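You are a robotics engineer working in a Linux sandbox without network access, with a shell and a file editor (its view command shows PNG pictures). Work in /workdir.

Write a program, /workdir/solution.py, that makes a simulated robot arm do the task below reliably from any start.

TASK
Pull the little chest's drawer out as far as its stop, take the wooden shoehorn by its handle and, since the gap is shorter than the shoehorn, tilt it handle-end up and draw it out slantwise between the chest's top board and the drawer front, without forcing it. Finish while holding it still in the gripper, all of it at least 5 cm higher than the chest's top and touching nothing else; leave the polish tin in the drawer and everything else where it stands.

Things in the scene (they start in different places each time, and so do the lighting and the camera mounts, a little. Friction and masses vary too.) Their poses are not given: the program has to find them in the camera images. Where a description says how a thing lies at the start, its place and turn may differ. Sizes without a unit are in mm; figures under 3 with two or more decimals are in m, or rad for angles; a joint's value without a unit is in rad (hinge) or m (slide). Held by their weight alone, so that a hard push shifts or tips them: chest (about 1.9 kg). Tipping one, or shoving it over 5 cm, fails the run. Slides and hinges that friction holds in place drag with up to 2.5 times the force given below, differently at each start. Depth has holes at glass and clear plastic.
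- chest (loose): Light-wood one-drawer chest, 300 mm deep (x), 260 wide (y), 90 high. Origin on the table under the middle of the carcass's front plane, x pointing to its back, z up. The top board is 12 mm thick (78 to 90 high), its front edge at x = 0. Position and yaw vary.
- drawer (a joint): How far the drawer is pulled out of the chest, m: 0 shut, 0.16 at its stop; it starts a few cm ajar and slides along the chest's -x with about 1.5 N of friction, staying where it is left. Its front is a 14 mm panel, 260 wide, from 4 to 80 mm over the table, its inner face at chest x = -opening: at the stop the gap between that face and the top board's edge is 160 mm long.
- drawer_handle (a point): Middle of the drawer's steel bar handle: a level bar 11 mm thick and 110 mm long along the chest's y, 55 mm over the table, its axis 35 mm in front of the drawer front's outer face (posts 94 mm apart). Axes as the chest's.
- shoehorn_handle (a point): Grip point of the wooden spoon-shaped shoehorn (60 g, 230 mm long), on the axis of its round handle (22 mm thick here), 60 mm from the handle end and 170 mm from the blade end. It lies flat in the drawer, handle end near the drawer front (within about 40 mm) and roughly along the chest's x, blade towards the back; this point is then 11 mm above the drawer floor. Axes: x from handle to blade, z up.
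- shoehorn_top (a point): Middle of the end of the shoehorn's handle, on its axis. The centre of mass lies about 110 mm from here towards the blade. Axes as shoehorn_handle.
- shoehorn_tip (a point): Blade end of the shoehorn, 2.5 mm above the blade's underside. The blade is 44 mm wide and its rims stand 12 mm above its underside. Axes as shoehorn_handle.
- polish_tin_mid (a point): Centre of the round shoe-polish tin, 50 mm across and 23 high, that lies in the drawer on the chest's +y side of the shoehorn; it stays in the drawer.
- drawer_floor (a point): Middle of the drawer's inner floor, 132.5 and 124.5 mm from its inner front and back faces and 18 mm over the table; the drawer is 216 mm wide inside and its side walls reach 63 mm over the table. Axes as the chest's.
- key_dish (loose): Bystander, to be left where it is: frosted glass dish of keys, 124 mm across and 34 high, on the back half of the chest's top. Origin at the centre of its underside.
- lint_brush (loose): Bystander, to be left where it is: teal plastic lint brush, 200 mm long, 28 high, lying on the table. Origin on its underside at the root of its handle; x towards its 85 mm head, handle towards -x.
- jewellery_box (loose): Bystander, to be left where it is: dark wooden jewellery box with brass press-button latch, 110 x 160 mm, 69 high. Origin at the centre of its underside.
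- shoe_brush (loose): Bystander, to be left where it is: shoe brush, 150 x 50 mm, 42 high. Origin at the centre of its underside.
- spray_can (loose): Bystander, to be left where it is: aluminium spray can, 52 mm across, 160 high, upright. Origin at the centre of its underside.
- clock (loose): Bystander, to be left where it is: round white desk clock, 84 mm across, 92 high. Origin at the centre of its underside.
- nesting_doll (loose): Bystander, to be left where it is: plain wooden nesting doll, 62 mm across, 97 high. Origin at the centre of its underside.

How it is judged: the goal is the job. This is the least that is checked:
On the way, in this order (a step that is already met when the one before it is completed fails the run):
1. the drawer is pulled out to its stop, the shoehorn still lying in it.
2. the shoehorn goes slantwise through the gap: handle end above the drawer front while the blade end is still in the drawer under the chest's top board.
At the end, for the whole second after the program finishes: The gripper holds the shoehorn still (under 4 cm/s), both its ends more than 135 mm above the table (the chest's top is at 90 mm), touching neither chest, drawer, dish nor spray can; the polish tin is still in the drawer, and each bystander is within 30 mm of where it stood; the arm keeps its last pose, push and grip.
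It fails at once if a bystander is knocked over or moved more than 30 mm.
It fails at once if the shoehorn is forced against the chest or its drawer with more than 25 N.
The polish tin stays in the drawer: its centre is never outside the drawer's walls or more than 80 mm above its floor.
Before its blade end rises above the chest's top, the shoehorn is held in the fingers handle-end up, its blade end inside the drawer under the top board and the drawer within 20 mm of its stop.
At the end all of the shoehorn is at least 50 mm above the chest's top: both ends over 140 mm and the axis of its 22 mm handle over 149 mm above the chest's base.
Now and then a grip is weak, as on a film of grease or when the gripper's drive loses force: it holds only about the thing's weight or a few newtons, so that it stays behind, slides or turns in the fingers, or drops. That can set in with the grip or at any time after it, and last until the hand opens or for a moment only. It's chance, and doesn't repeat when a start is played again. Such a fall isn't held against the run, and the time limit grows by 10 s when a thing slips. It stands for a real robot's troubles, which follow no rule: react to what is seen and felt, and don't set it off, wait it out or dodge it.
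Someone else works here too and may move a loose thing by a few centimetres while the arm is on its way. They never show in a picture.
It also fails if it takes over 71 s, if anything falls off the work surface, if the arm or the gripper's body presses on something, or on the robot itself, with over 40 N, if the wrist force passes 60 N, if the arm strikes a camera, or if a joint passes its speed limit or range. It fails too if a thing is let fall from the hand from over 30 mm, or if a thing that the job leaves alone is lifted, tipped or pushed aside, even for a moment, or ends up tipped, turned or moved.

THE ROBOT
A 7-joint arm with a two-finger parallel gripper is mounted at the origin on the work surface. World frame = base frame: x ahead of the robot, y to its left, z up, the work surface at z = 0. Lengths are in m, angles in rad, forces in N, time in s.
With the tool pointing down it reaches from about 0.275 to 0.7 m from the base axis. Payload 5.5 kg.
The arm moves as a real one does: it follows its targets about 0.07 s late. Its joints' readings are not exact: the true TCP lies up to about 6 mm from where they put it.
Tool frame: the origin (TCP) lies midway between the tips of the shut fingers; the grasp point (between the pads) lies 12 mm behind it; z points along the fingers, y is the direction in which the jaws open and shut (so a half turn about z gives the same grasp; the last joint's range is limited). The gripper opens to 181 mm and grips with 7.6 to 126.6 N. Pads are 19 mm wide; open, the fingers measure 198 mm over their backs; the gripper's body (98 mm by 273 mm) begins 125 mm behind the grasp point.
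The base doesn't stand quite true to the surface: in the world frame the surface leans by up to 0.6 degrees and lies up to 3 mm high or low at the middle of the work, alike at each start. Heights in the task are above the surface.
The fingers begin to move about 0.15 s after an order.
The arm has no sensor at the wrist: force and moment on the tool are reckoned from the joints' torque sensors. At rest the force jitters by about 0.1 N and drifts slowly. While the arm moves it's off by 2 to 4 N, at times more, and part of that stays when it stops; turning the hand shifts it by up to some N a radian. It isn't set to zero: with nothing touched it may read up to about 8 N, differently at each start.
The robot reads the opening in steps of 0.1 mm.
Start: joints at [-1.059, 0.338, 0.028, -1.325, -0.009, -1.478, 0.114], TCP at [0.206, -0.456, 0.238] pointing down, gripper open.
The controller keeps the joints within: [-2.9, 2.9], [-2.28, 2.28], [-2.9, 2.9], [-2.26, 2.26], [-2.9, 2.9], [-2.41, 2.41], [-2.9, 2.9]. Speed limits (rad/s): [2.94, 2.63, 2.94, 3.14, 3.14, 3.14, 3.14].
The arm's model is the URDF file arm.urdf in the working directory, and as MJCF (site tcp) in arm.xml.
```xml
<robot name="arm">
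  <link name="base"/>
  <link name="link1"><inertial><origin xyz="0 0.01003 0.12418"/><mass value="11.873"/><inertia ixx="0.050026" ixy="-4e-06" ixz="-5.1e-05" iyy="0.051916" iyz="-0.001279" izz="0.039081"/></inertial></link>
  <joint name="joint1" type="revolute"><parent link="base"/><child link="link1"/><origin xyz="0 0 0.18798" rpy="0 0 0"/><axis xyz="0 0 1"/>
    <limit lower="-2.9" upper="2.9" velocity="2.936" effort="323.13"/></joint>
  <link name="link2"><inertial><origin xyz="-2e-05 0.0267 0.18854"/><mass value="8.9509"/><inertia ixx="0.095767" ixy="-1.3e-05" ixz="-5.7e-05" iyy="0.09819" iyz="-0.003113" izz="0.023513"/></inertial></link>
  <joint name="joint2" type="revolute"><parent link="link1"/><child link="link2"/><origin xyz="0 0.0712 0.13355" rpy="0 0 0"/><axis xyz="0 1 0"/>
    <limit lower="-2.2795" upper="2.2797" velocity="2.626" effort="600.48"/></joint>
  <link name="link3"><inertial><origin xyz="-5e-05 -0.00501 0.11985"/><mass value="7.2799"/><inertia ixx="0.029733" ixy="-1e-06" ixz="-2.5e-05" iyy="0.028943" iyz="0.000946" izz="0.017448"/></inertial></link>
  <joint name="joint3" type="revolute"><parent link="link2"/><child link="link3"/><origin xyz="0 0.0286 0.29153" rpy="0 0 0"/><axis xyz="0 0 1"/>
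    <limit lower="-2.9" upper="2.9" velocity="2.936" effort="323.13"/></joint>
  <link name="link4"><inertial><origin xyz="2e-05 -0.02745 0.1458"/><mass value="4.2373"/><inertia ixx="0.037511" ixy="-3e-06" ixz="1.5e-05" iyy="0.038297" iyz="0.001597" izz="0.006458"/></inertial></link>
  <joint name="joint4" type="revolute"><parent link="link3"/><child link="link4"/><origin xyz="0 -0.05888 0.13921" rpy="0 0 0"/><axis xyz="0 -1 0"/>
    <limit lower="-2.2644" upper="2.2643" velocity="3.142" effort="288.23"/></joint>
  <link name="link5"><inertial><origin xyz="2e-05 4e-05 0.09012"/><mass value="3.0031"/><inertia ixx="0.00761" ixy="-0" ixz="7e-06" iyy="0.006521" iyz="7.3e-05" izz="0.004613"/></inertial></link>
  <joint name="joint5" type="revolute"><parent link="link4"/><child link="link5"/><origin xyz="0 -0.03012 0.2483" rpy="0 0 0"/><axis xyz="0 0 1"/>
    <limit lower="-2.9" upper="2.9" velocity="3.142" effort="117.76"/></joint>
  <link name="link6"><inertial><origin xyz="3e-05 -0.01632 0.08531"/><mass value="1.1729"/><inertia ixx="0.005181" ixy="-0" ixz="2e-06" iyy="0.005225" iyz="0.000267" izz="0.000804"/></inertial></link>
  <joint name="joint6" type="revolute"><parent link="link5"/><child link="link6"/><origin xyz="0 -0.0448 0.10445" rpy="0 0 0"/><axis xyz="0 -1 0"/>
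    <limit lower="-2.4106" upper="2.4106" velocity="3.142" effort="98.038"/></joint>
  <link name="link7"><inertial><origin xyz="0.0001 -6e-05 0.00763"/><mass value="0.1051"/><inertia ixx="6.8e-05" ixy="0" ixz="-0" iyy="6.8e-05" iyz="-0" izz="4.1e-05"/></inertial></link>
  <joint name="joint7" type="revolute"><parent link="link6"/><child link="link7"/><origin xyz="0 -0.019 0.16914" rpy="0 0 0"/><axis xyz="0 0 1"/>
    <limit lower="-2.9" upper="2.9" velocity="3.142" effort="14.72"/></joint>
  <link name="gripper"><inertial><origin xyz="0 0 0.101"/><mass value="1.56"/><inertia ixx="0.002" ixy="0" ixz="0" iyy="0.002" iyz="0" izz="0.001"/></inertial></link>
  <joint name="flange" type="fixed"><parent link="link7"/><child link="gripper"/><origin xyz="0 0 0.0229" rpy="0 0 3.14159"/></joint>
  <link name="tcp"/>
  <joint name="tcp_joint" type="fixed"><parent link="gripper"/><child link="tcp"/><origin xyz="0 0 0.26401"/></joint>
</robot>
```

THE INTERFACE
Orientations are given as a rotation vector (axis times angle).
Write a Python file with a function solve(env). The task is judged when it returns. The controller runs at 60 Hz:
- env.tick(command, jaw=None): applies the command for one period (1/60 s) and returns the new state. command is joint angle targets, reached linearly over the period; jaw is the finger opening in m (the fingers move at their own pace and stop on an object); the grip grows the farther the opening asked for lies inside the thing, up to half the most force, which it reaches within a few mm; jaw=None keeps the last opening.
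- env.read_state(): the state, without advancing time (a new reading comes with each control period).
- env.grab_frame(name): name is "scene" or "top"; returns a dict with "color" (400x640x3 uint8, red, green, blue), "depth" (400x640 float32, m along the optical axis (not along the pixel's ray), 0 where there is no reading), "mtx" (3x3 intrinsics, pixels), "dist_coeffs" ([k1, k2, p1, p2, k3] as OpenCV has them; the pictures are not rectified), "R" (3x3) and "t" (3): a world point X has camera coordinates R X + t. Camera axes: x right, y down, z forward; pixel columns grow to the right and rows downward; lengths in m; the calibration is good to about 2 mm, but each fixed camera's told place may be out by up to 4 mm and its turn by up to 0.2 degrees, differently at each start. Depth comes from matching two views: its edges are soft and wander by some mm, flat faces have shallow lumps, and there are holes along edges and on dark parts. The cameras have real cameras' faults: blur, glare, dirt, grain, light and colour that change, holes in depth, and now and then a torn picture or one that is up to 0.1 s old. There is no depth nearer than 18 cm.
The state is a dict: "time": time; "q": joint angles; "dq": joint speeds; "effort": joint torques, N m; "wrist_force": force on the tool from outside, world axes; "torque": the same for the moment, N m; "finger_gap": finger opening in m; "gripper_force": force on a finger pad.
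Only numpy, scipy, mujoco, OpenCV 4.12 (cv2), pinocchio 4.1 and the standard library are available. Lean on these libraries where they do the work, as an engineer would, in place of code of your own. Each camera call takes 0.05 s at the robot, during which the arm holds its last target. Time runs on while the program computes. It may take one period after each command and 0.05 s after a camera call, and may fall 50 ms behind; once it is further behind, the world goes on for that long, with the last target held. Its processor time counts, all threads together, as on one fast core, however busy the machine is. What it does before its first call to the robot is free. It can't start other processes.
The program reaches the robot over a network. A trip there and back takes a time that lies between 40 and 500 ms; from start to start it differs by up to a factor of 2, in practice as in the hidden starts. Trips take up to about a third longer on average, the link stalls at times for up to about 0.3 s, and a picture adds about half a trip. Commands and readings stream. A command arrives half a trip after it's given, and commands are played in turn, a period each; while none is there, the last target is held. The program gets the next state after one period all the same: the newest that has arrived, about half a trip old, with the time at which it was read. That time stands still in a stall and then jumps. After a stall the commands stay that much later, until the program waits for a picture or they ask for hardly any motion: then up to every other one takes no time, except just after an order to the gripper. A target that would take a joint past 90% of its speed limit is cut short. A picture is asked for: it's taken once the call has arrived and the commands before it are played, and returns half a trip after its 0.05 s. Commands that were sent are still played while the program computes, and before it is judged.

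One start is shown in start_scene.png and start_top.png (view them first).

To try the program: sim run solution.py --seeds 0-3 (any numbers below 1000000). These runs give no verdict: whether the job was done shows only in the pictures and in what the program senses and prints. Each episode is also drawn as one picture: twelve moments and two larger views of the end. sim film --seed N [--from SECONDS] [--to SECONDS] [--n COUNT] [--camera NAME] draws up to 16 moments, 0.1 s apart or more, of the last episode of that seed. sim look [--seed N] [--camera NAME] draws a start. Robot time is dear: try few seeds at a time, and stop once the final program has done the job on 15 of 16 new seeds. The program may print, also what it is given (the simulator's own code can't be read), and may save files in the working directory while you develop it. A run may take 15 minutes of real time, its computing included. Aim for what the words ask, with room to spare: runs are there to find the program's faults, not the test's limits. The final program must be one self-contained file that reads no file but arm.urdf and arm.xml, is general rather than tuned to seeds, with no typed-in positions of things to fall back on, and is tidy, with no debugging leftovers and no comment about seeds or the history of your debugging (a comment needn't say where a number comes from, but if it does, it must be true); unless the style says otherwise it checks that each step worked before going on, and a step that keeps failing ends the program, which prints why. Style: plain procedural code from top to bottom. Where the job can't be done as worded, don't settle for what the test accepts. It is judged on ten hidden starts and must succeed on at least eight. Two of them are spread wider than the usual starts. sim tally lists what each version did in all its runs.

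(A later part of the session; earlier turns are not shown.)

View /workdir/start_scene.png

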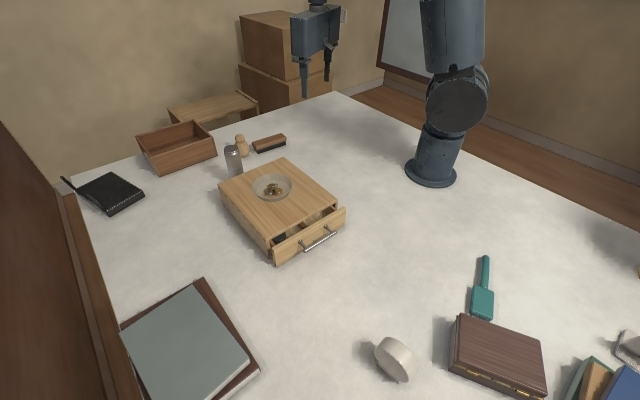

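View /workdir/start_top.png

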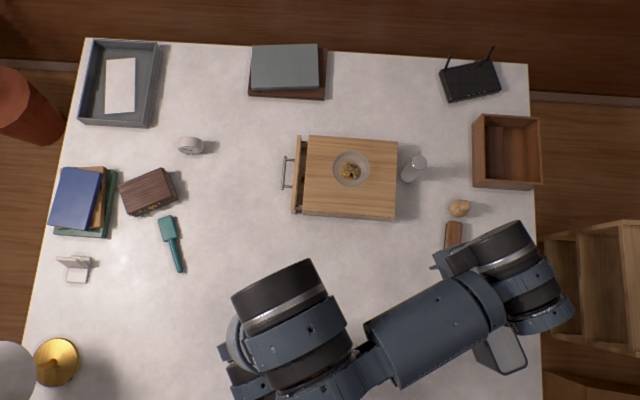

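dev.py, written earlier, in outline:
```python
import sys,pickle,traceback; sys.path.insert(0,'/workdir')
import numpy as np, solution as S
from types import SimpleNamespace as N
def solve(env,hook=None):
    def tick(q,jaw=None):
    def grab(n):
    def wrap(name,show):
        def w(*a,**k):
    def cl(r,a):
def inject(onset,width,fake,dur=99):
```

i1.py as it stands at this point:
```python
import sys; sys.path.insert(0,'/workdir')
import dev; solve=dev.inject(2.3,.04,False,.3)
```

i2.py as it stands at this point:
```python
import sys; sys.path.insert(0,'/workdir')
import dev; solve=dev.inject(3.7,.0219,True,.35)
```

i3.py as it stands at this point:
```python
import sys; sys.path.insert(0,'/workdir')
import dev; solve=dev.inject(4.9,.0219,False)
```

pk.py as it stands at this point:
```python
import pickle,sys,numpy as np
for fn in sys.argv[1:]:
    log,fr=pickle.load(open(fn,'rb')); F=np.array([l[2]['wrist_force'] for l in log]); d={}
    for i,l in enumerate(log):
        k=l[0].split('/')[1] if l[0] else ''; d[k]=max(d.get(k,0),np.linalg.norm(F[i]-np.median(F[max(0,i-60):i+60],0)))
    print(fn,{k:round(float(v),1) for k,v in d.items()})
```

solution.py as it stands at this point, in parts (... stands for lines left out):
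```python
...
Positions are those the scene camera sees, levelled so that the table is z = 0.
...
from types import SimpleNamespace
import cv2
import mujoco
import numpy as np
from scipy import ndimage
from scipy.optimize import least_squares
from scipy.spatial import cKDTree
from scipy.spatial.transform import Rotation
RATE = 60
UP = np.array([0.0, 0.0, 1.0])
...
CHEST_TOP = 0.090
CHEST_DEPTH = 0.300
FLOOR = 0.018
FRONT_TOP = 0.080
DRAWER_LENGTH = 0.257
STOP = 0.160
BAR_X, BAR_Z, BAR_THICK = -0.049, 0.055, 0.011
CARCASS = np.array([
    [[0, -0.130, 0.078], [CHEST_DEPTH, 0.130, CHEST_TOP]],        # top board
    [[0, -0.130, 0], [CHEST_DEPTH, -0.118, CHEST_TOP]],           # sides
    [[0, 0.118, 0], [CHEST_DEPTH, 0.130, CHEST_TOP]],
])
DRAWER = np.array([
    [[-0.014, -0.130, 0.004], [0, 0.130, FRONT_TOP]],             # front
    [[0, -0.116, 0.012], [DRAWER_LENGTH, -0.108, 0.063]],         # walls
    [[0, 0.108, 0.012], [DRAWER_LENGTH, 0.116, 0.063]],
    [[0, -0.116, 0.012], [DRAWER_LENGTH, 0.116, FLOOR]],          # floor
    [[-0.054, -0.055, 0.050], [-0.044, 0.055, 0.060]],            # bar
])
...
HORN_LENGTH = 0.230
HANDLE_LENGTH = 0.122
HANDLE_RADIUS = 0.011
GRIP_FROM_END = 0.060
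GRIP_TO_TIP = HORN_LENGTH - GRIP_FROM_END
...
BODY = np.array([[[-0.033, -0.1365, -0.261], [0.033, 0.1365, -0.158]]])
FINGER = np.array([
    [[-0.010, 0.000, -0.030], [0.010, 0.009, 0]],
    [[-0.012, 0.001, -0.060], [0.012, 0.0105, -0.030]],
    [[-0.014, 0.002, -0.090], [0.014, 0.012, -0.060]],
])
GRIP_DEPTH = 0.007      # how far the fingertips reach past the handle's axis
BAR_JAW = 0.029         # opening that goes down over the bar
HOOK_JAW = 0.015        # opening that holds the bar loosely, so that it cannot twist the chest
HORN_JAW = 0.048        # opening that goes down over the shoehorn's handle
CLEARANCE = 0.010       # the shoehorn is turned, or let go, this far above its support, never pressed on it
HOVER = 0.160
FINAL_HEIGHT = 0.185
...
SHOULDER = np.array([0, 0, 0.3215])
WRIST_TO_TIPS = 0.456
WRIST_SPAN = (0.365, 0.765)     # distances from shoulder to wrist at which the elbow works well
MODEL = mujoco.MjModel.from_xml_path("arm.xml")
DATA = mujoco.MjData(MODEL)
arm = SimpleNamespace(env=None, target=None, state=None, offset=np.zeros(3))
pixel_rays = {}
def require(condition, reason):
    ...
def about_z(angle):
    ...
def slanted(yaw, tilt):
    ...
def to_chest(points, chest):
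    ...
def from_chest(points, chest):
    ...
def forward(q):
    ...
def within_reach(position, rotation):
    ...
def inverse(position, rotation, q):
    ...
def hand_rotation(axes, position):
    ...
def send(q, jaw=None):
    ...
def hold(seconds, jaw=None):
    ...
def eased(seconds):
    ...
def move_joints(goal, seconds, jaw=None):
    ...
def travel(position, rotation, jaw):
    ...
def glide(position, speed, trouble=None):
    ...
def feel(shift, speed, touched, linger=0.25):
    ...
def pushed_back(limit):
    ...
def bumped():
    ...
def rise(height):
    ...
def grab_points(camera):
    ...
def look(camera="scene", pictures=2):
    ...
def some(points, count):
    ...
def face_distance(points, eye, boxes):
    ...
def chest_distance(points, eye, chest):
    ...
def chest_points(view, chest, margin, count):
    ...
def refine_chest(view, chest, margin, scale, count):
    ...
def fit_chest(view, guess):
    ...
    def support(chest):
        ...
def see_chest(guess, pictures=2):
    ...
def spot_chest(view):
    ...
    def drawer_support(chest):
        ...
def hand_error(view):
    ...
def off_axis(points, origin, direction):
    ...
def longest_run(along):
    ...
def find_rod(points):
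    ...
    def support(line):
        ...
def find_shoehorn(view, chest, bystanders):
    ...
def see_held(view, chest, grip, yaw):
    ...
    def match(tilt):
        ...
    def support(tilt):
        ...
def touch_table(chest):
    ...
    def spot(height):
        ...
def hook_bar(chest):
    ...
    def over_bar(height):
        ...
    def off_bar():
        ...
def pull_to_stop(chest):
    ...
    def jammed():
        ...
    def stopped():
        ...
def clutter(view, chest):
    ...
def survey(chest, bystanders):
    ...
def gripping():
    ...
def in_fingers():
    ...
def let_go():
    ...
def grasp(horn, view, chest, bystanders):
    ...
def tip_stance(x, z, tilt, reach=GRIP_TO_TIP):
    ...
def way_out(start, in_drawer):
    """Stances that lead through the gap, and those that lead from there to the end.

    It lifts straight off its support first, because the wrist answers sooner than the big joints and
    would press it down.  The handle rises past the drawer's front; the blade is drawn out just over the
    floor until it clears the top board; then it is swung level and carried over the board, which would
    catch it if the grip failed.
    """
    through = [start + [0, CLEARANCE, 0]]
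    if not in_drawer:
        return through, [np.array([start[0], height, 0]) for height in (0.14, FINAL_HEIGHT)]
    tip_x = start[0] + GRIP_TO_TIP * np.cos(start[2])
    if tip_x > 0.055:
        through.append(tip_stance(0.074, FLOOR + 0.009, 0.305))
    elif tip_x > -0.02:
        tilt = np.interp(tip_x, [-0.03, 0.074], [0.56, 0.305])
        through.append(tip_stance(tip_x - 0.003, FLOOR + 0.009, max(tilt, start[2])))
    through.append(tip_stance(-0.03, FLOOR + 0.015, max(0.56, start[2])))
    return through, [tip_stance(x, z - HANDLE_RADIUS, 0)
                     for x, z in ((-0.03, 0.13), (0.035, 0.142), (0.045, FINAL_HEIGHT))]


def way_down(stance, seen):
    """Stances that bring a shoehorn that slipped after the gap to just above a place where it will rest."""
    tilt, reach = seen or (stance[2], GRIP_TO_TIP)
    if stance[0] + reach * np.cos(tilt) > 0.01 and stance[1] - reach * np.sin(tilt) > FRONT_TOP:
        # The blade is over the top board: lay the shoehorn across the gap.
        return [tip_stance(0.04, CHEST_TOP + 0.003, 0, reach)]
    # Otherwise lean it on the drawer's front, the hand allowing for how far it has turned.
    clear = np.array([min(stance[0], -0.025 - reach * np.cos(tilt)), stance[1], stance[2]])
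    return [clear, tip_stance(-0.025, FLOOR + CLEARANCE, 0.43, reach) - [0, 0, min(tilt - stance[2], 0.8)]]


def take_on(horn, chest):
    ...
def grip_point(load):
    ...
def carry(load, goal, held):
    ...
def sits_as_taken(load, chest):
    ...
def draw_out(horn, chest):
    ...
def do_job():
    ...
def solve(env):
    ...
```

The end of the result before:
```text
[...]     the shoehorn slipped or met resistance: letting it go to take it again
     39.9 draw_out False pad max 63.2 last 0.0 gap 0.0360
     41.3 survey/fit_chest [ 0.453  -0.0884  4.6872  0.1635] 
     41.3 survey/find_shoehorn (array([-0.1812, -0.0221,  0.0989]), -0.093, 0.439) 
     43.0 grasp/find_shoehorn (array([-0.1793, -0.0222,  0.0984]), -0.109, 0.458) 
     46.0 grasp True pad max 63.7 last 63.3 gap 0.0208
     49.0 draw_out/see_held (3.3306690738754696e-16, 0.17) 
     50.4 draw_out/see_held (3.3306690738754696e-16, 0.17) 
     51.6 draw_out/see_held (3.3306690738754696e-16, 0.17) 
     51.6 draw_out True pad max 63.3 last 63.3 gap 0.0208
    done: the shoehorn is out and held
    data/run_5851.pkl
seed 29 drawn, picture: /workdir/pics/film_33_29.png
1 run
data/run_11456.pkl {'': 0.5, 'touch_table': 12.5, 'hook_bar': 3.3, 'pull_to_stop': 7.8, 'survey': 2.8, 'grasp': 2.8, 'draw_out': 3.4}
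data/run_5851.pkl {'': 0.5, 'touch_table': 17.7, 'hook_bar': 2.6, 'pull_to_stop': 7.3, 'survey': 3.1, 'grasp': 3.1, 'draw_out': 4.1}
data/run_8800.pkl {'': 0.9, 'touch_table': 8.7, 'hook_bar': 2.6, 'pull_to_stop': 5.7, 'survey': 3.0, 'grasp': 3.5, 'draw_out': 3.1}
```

```bash
cd /workdir; md5sum solution.py; sim run solution.py --seeds 100-107
```

```text
ab6a3d3cf144cccb6c231596ec12b73c  solution.py
seed 100: ran (51.88 s, 1.32 s of it while the program computed)
  peaks (forces smoothed over 0.04 s; joint_speed as a share of its limit): {'wrist_N': 13.87, 'joint_speed': 0.66}
  printed:
    the shoehorn slipped or met resistance: letting it go to take it again
    done: the shoehorn is out and held
seed 101: ran (39.18 s, 1.09 s of it while the program computed)
  peaks (forces smoothed over 0.04 s; joint_speed as a share of its limit): {'wrist_N': 7.52, 'joint_speed': 0.65}
  printed:
    done: the shoehorn is out and held
seed 102: ran (39.75 s, 1.04 s of it while the program computed)
  peaks (forces smoothed over 0.04 s; joint_speed as a share of its limit): {'wrist_N': 11.75, 'joint_speed': 0.65}
  printed:
    done: the shoehorn is out and held
seed 103: ran (39.73 s, 1.0 s of it while the program computed)
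  peaks (forces smoothed over 0.04 s; joint_speed as a share of its limit): {'wrist_N': 14.63, 'joint_speed': 0.57}
  printed:
    done: the shoehorn is out and held
seed 104: ran (40.2 s, 0.94 s of it while the program computed)
  peaks (forces smoothed over 0.04 s; joint_speed as a share of its limit): {'wrist_N': 10.67, 'joint_speed': 0.65}
  printed:
    done: the shoehorn is out and held
seed 105: ran (38.89 s, 1.01 s of it while the program computed)
  peaks (forces smoothed over 0.04 s; joint_speed as a share of its limit): {'wrist_N': 10.02, 'joint_speed': 0.66}
  printed:
    done: the shoehorn is out and held
seed 106: ran (39.12 s, 1.02 s of it while the program computed)
  peaks (forces smoothed over 0.04 s; joint_speed as a share of its limit): {'wrist_N': 15.19, 'joint_speed': 0.67}
  printed:
    done: the shoehorn is out and held
seed 107: ran (39.28 s, 1.05 s of it while the program computed)
  peaks (forces smoothed over 0.04 s; joint_speed as a share of its limit): {'wrist_N': 11.4, 'joint_speed': 0.66}
  printed:
    done: the shoehorn is out and held
seed 100 drawn, picture: /workdir/pics/film_41_100.png
seed 101 drawn, picture: /workdir/pics/film_41_101.png
seed 102 drawn, picture: /workdir/pics/film_41_102.png
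seed 103 drawn, picture: /workdir/pics/film_41_103.png
seed 104 drawn, picture: /workdir/pics/film_41_104.png
seed 105 drawn, picture: /workdir/pics/film_41_105.png
seed 106 drawn, picture: /workdir/pics/film_41_106.png
seed 107 drawn, picture: /workdir/pics/film_41_107.png
8 run
```

```bash
cd /workdir; sim run solution.py --seeds 108-115 | grep -v 'drawn\|printed'; cat > ends.py <<'E'
import cv2,glob,numpy as np,sys
for name,seeds in (('e1.png',range(100,108)),('e2.png',range(108,116))):
    t=[]
    for s in seeds:
        im=cv2.imread(sorted(glob.glob(f'pics/film_*_{s}.png'))[-1]); a=im[675:].copy()
        a=np.hstack([a[60:330,60:440],a[110:380,720:1100]]); a=cv2.resize(a,None,fx=1.3,fy=1.3,interpolation=cv2.INTER_CUBIC); cv2.putText(a,str(s),(5,25),0,.9,(0,255,255),2); t.append(a)
    cv2.imwrite(name,np.vstack([np.hstack(t[i:i+2]) for i in range(0,8,2)]))
E
python3 ends.py
```

View /workdir/e1.png

View /workdir/e2.png

```text
seed 108: ran (40.53 s, 0.89 s of it while the program computed)
  peaks (forces smoothed over 0.04 s; joint_speed as a share of its limit): {'wrist_N': 13.25, 'joint_speed': 0.66}
    done: the shoehorn is out and held
seed 109: ran (39.12 s, 1.09 s of it while the program computed)
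  peaks (forces smoothed over 0.04 s; joint_speed as a share of its limit): {'wrist_N': 8.6, 'joint_speed': 0.65}
    done: the shoehorn is out and held
seed 110: ran (40.6 s, 0.93 s of it while the program computed)
  peaks (forces smoothed over 0.04 s; joint_speed as a share of its limit): {'wrist_N': 8.17, 'joint_speed': 0.66}
    done: the shoehorn is out and held
seed 111: ran (38.39 s, 1.03 s of it while the program computed)
  peaks (forces smoothed over 0.04 s; joint_speed as a share of its limit): {'wrist_N': 14.5, 'joint_speed': 0.67}
    done: the shoehorn is out and held
seed 112: ran (38.98 s, 0.92 s of it while the program computed)
  peaks (forces smoothed over 0.04 s; joint_speed as a share of its limit): {'wrist_N': 12.07, 'joint_speed': 0.65}
    done: the shoehorn is out and held
seed 113: ran (38.66 s, 0.87 s of it while the program computed)
  peaks (forces smoothed over 0.04 s; joint_speed as a share of its limit): {'wrist_N': 16.01, 'joint_speed': 0.67}
    done: the shoehorn is out and held
seed 114: ran (38.98 s, 0.9 s of it while the program computed)
  peaks (forces smoothed over 0.04 s; joint_speed as a share of its limit): {'wrist_N': 11.98, 'joint_speed': 0.66}
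    done: the shoehorn is out and held
seed 115: ran (38.83 s, 0.98 s of it while the program computed)
  peaks (forces smoothed over 0.04 s; joint_speed as a share of its limit): {'wrist_N': 9.31, 'joint_speed': 0.66}
    done: the shoehorn is out and held
8 run
```

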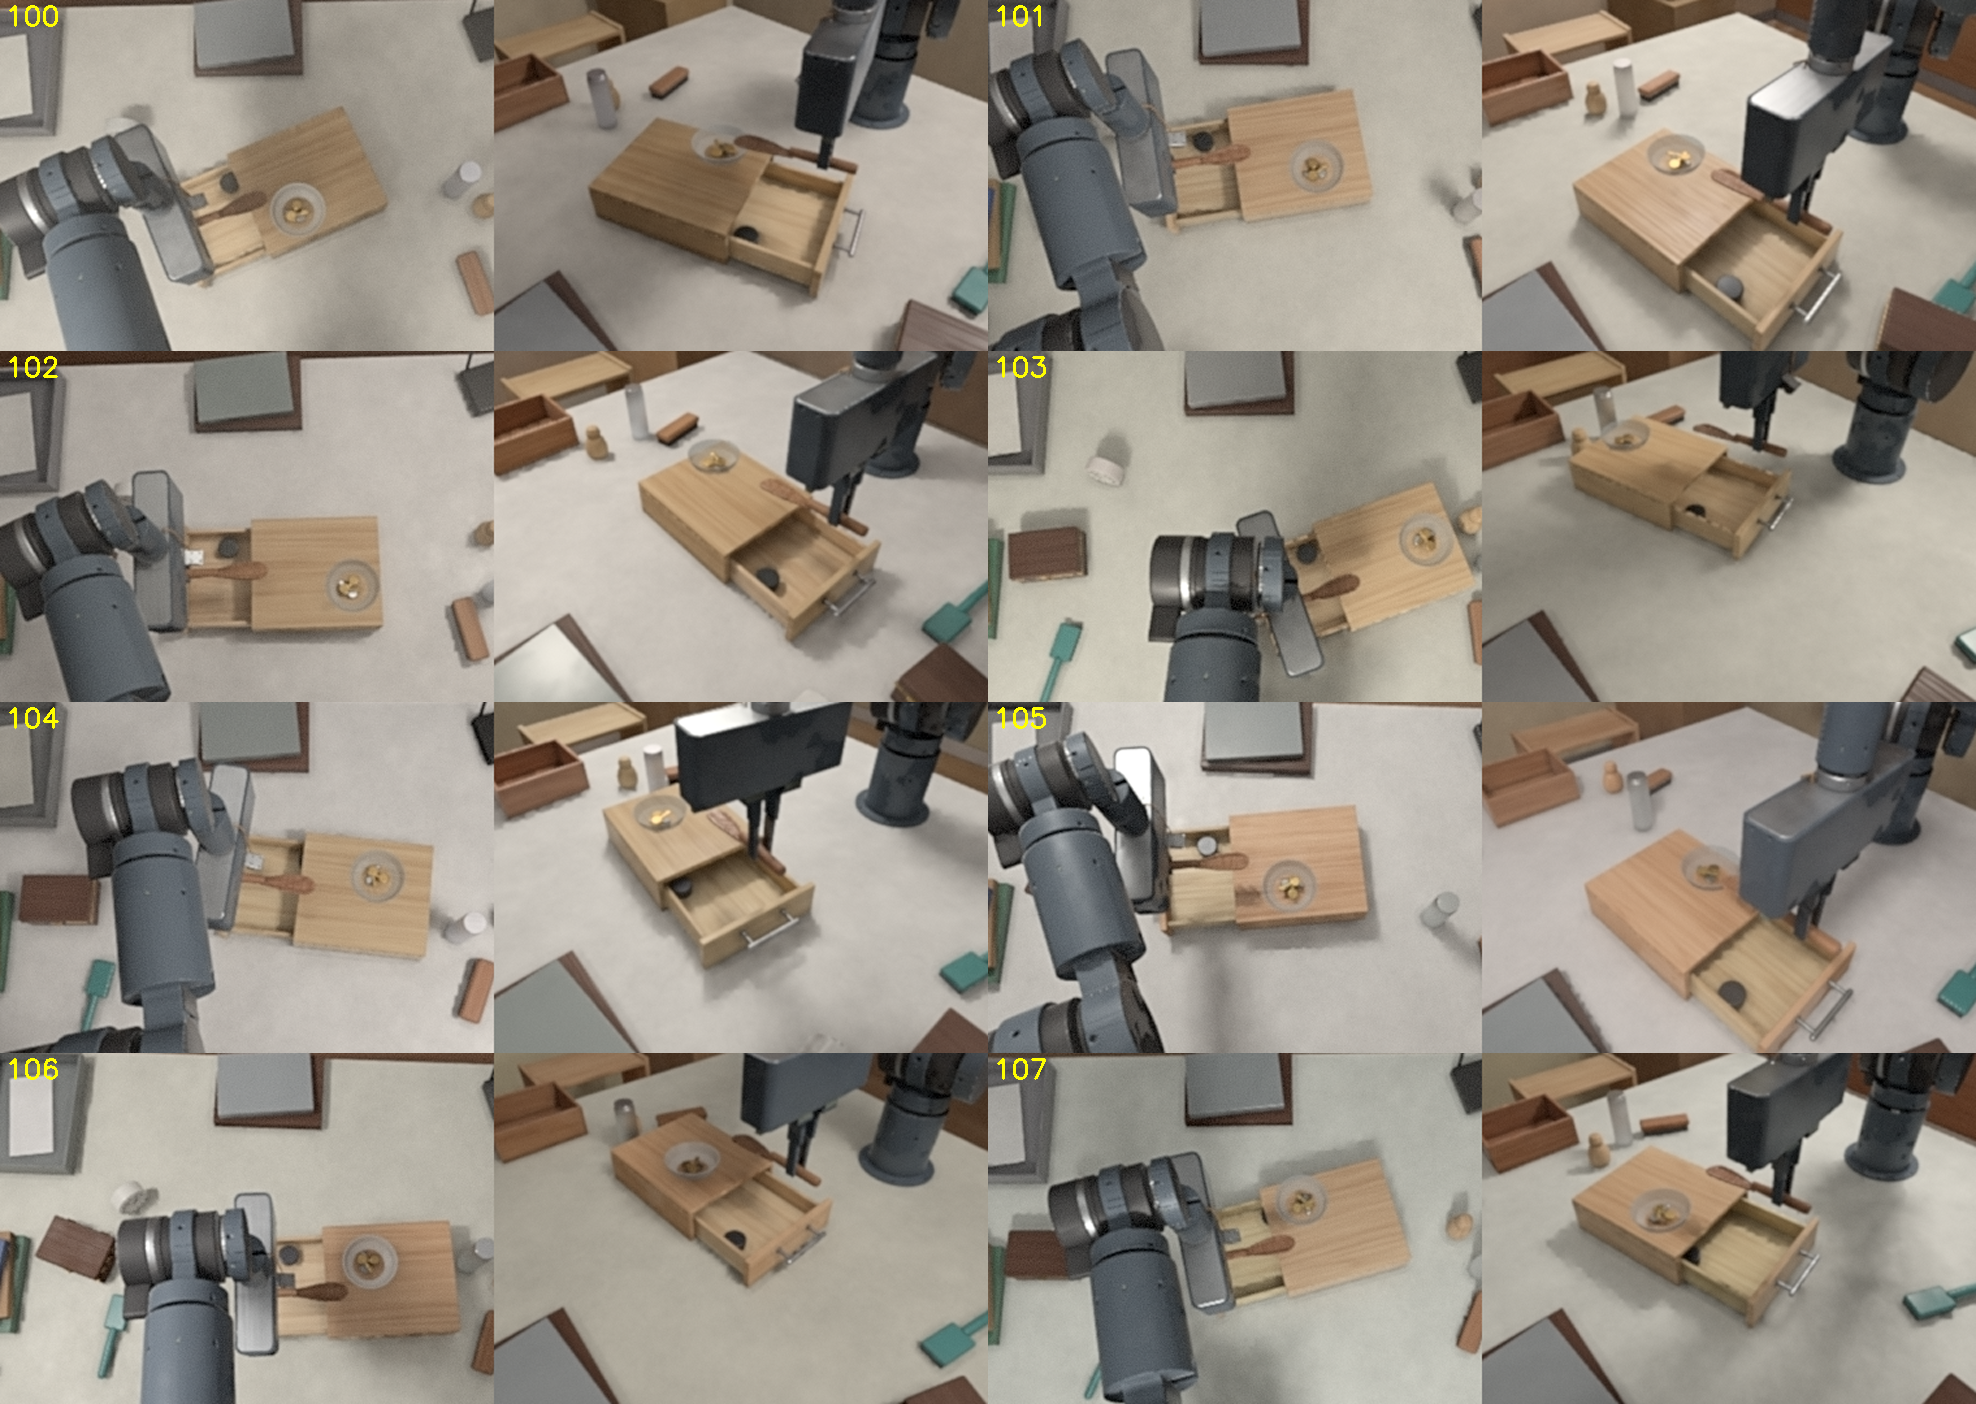

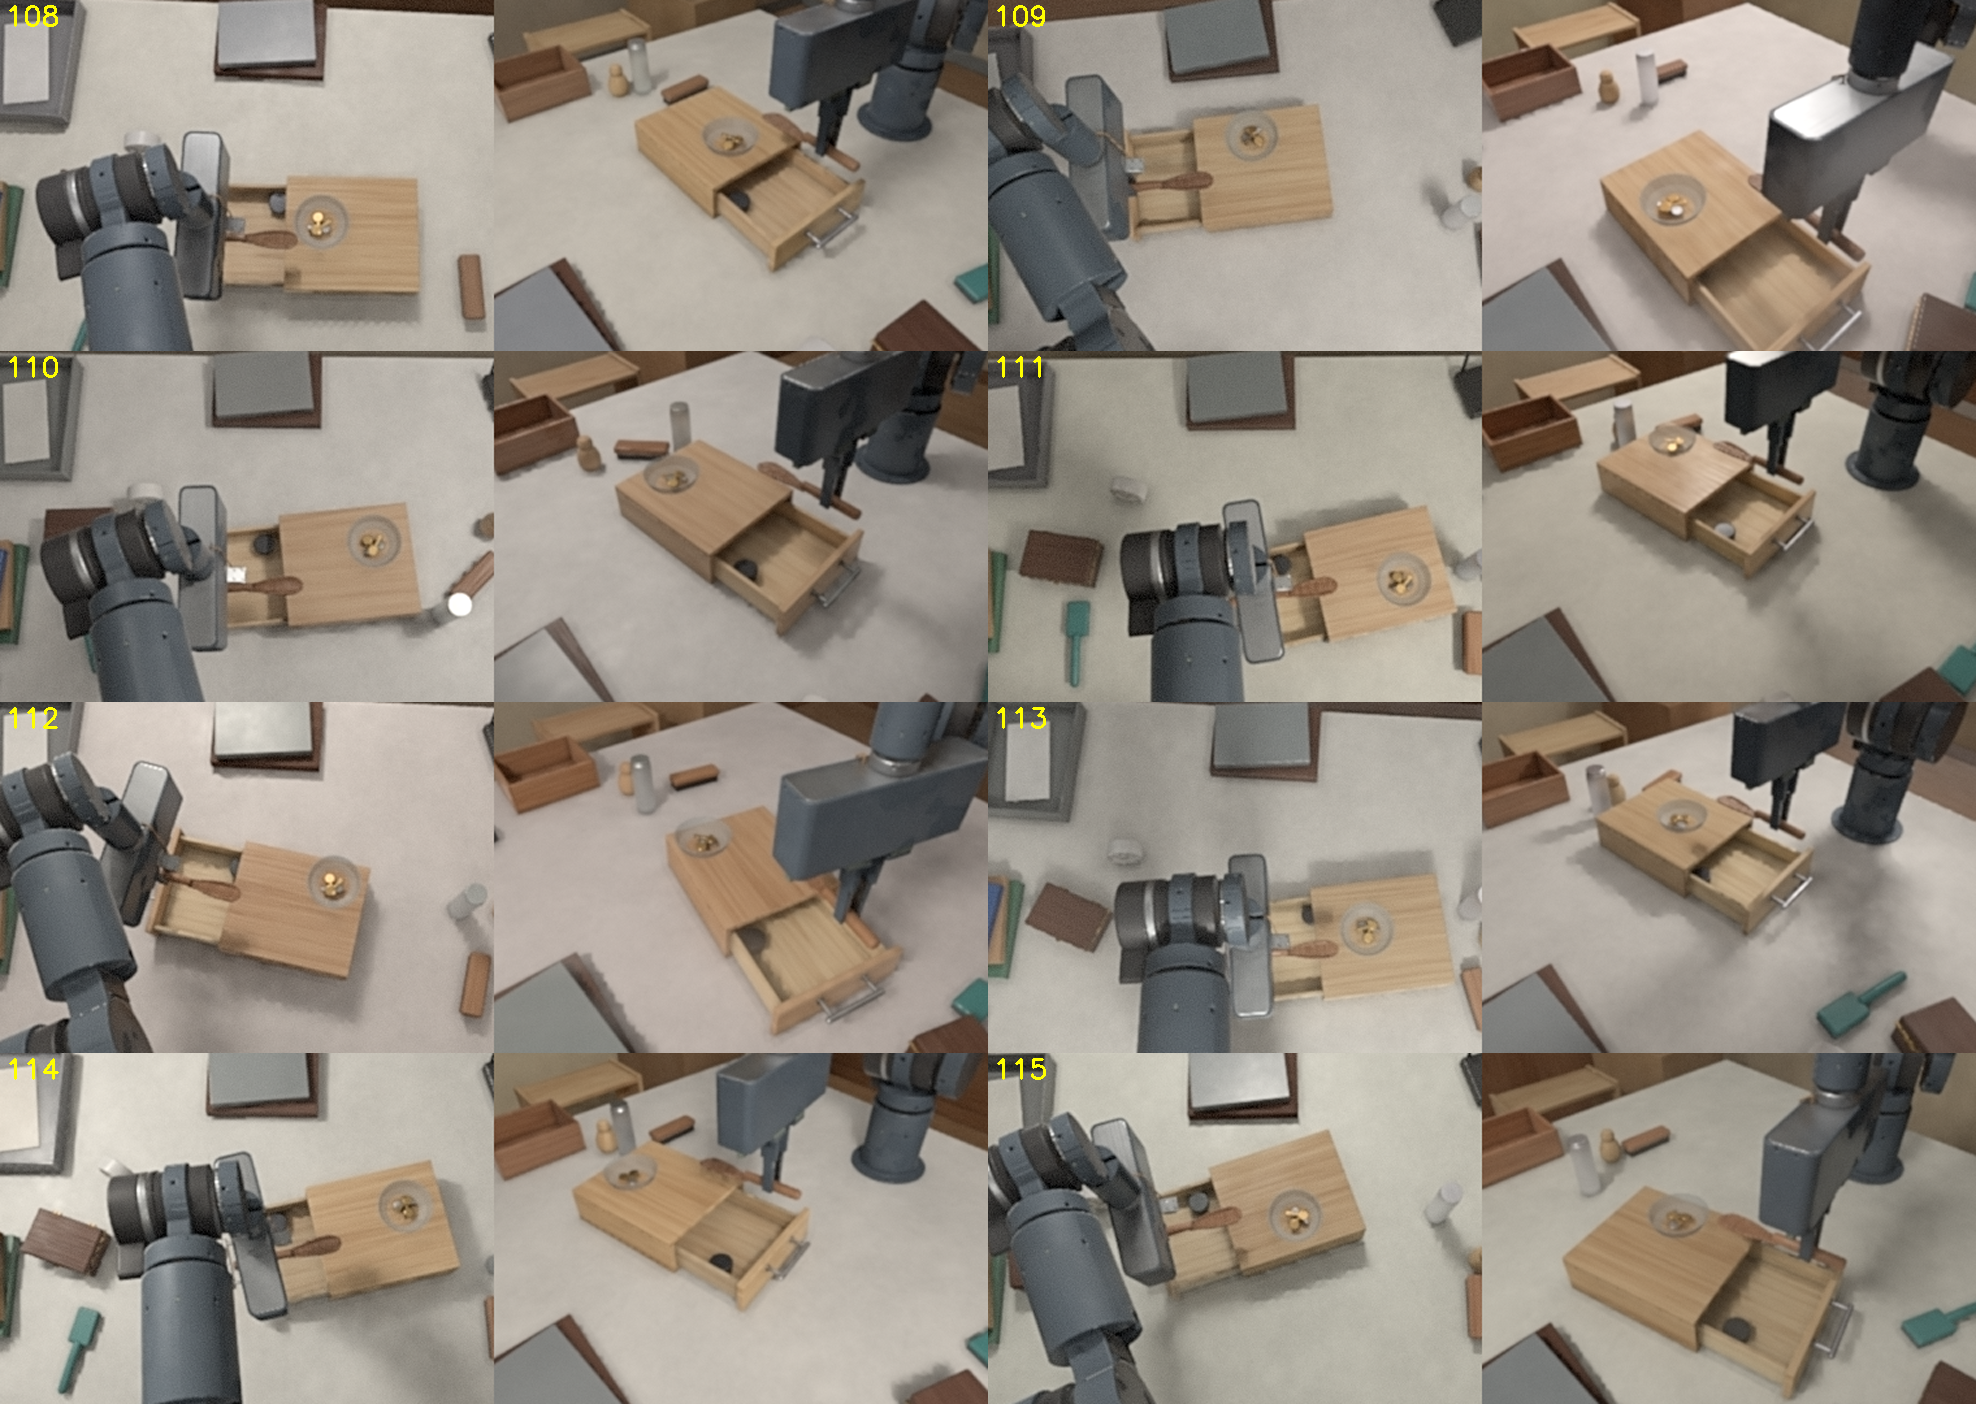

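```bash
cd /workdir; sim film --seed 108 --from 0 --to 40.5 --n 16 --camera top; sim film --seed 109 --from 22 --to 39 --n 16 --camera scene; sim look --seed 108 --camera top;  sim look --seed 107 --camera top; python3 - <<'E'
import cv2,glob,numpy as np,os
fs=sorted(glob.glob('pics/look_*'),key=os.path.getmtime)[-2:]
cv2.imwrite('m.png',np.hstack([cv2.resize(cv2.imread(f)[90:290,200:450],None,fx=3.5,fy=3.5,interpolation=cv2.INTER_CUBIC) for f in fs]))
E
```

View /workdir/m.png

```text
picture: /workdir/pics/part_4_108.png
picture: /workdir/pics/part_5_109.png
picture: /workdir/pics/look_25.png
picture: /workdir/pics/look_26.png
```

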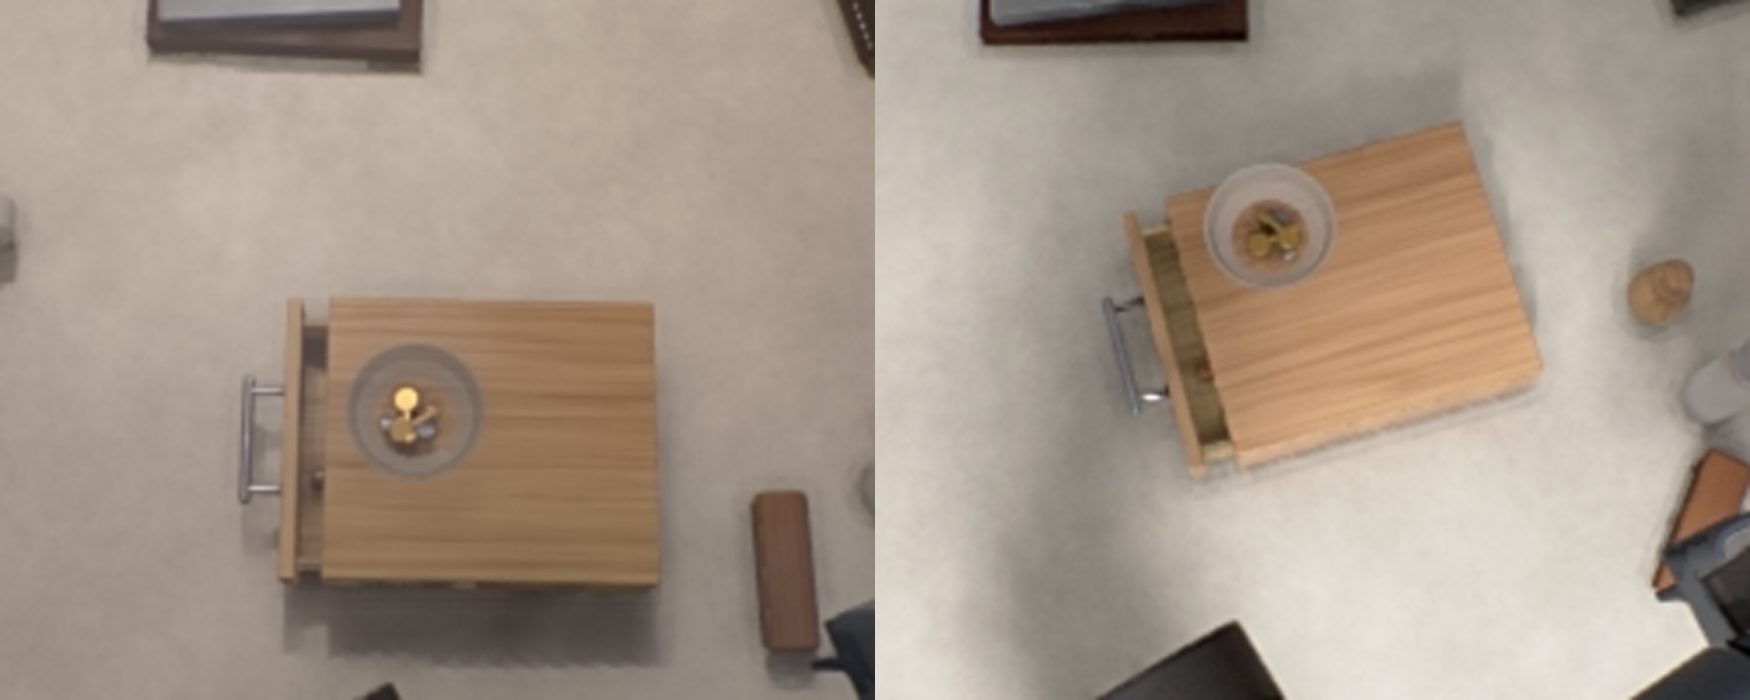

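```bash
cd /workdir; python3 - <<'E'
s=open('solution.py').read()
def rep(a,b):
    global s
    assert s.count(a)==1,(a,s.count(a)); s=s.replace(a,b)
rep('''    return through, [tip_stance(x, z - HANDLE_RADIUS, 0)
                     for x, z in ((-0.03, 0.13), (0.035, 0.142), (0.045, FINAL_HEIGHT))]
''','''    return through, [tip_stance(x, z - HANDLE_RADIUS, 0) for x, z in ((-0.03, 0.15), (0.045, FINAL_HEIGHT))]
''')
rep('''    floor until it clears the top board; then it is swung level and carried over the board, which would
    catch it if the grip failed.
''','''    floor until it clears the top board; then it is swung level, higher than the dish, and carried over
    the board's edge, which would catch it if the grip failed.
''')
rep("for height in (0.14, FINAL_HEIGHT)","for height in (0.15, FINAL_HEIGHT)")
rep("tip_stance(0.04, CHEST_TOP + 0.003, 0, reach)","tip_stance(0.03, CHEST_TOP + 0.003, 0, reach)")
open('solution.py','w').write(s)
E
rm data/run_*; mk(){ echo "import sys; sys.path.insert(0,'/workdir')
import dev; solve=dev.inject($2)" > $1; }; mk i1.py 5.55,.0219,True; mk i2.py 4.75,.0219,True; mk i3.py 3.0,.0219,True
sim run i1.py --seeds 108 > o1 & sim run i2.py --seeds 31 > o2 & sim run i3.py --seeds 32 >o3; wait; cat o1 o2 o3 | grep -v 'touch_table\|hook_bar\|hand_error\|grasp/fit\|feel None\|pull_to'; python3 pk.py data/run*
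```

View /workdir/pics/part_5_109.png

```text
seed 108: ran (55.16 s, 1.27 s of it while the program computed)
  peaks (forces smoothed over 0.04 s; joint_speed as a share of its limit): {'wrist_N': 14.23, 'joint_speed': 0.66}
  printed:
      1.2 fit_chest [ 0.4783 -0.0255  4.7414  0.0281] 
      1.2 clutter nearest in finger lane [-0.3967 -0.3965 -0.3953] 
     27.0 survey/fit_chest [ 0.4775 -0.0243  4.7445  0.164 ] 
     27.0 survey/find_shoehorn (array([-0.0772, -0.0339,  0.029 ]), -0.011, 0) 
     28.5 grasp/find_shoehorn (array([-0.0765, -0.0341,  0.029 ]), 0.002, 0) 
     31.8 grasp True pad max 63.8 last 63.3 gap 0.0208
     36.4 draw_out/see_held (3.3306690738754696e-16, 0.17) 
     37.3 INJECT 5.55 0.0219 True 99
     38.1 draw_out/see_held (0.24000000000000055, 0.17) 
     38.7 draw_out/see_held (0.5800000000000008, 0.17) 
     39.4 draw_out/see_held (0.5800000000000008, 0.17) 
     39.4 draw_out/way_down [array([-0.14 ,  0.104,  0.   ])] 
    the shoehorn slipped or met resistance: letting it go to take it again
     42.1 draw_out False pad max 63.3 last 0.0 gap 0.0360
     43.7 survey/fit_chest [ 0.4775 -0.0242  4.7456  0.1635] 
     43.7 survey/find_shoehorn (array([-0.1599, -0.0311,  0.0901]), -0.045, 0.371) 
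     45.4 grasp/find_shoehorn (array([-0.1609, -0.0318,  0.0906]), -0.031, 0.367) 
     48.5 grasp True pad max 63.6 last 63.2 gap 0.0209
     52.2 draw_out/see_held (3.3306690738754696e-16, 0.17) 
     53.7 draw_out/see_held (3.3306690738754696e-16, 0.17) 
     53.7 draw_out True pad max 63.2 last 63.2 gap 0.0209
    done: the shoehorn is out and held
    data/run_10573.pkl
seed 108 drawn, picture: /workdir/pics/film_52_108.png
1 run
seed 31: ran (56.11 s, 1.45 s of it while the program computed)
  peaks (forces smoothed over 0.04 s; joint_speed as a share of its limit): {'wrist_N': 23.54, 'joint_speed': 0.66}
  printed:
      1.3 fit_chest [ 0.5225 -0.0559  4.8222  0.0368] 
      1.3 clutter nearest in finger lane [-0.5761 -0.5757 -0.5739] 
     26.4 survey/fit_chest [ 0.5235 -0.0516  4.8173  0.1625] 
     26.4 survey/find_shoehorn (array([-0.0804, -0.0548,  0.029 ]), 0.011, 0) 
     28.1 grasp/find_shoehorn (array([-0.0856, -0.0538,  0.029 ]), 0.029, 0) 
     31.4 grasp True pad max 63.5 last 63.1 gap 0.0209
     36.1 draw_out/see_held (3.3306690738754696e-16, 0.17) 
     36.2 INJECT 4.75 0.0219 True 99
     37.6 draw_out/see_held (1.1600000000000015, 0.17) 
     38.3 draw_out/see_held (1.1600000000000015, 0.17) 
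     39.0 draw_out/see_held (1.1600000000000015, 0.17136053283907757) 
     39.0 draw_out/way_down [array([-0.125,  0.185,  0.   ]), array([-0.1762,  0.1094, -0.37  ])] 
    the shoehorn slipped or met resistance: letting it go to take it again
     42.3 draw_out False pad max 63.1 last 0.0 gap 0.0360
     44.4 survey/fit_chest [ 0.5236 -0.0523  4.8158  0.1633] 
     44.4 survey/find_shoehorn (array([-0.1282, -0.0588,  0.0802]), 0.036, 0.282) 
     46.1 grasp/find_shoehorn (array([-0.1274, -0.0591,  0.0799]), 0.048, 0.281) 
     49.1 grasp True pad max 63.7 last 63.3 gap 0.0208
     53.1 draw_out/see_held (0.02000000000000035, 0.17) 
     54.7 draw_out/see_held (0.02000000000000035, 0.17) 
     54.7 draw_out True pad max 63.3 last 63.3 gap 0.0208
    done: the shoehorn is out and held
    data/run_4984.pkl
seed 31 drawn, picture: /workdir/pics/film_50_31.png
1 run
seed 32: ran (62.28 s, 1.84 s of it while the program computed)
  peaks (forces smoothed over 0.04 s; joint_speed as a share of its limit): {'wrist_N': 9.3, 'joint_speed': 0.65}
  printed:
      1.1 fit_chest [0.5288 0.1015 4.7339 0.0365] 
      1.1 clutter nearest in finger lane [-0.3188 -0.3163 -0.3123] 
     26.5 survey/fit_chest [0.5294 0.1028 4.728  0.1623] 
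     26.5 survey/find_shoehorn (array([-0.078 , -0.0117,  0.029 ]), 0.021, 0) 
     28.1 grasp/find_shoehorn (array([-0.0771, -0.0115,  0.029 ]), 0.037, 0) 
     31.6 grasp True pad max 63.7 last 63.3 gap 0.0208
     34.6 INJECT 3.0 0.0219 True 99
     36.2 draw_out/see_held (0.800000000000001, 0.17) 
     36.7 draw_out/see_held (0.800000000000001, 0.17) 
     37.3 draw_out/see_held (0.800000000000001, 0.17) 
     37.3 draw_out/way_down [array([-0.2 ,  0.15,  0.  ]), array([-0.1749,  0.1089, -0.37  ])] 
    the shoehorn slipped or met resistance: letting it go to take it again
     40.5 draw_out False pad max 63.3 last 0.0 gap 0.0360
     42.7 survey/fit_chest [0.5293 0.1031 4.7302 0.1614] 
     42.7 survey/find_shoehorn (array([-0.1421, -0.013 ,  0.0838]), 0.043, 0.33) 
     44.3 grasp/find_shoehorn (array([-0.1414, -0.0141,  0.0838]), 0.03, 0.335) 
     47.3 grasp True pad max 63.3 last 62.9 gap 0.0209
    the shoehorn slipped or met resistance: letting it go to take it again
     49.2 draw_out False pad max 63.3 last 0.0 gap 0.0360
     50.8 survey/fit_chest [0.5293 0.1032 4.7316 0.1614] 
     50.8 survey/find_shoehorn (array([-0.1405, -0.01  ,  0.0832]), 0.052, 0.334) 
     52.4 grasp/find_shoehorn (array([-0.1411, -0.0101,  0.0839]), 0.061, 0.323) 
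     55.4 grasp True pad max 63.3 last 62.9 gap 0.0209
     59.2 draw_out/see_held (3.3306690738754696e-16, 0.17) 
     60.7 draw_out/see_held (3.3306690738754696e-16, 0.17) 
     60.7 draw_out True pad max 62.9 last 62.9 gap 0.0209
    done: the shoehorn is out and held
    data/run_7457.pkl
seed 32 drawn, picture: /workdir/pics/film_51_32.png
1 run
data/run_10573.pkl {'': 1.2, 'touch_table': 14.0, 'hook_bar': 3.0, 'pull_to_stop': 6.1, 'survey': 3.0, 'grasp': 2.6, 'draw_out': 3.6}
data/run_4984.pkl {'': 0.6, 'touch_table': 23.5, 'hook_bar': 2.7, 'pull_to_stop': 6.6, 'survey': 3.2, 'grasp': 3.5, 'draw_out': 3.4}
data/run_7457.pkl {'': 1.0, 'touch_table': 9.5, 'hook_bar': 3.5, 'pull_to_stop': 6.6, 'survey': 3.0, 'grasp': 3.6, 'draw_out': 3.4}
```

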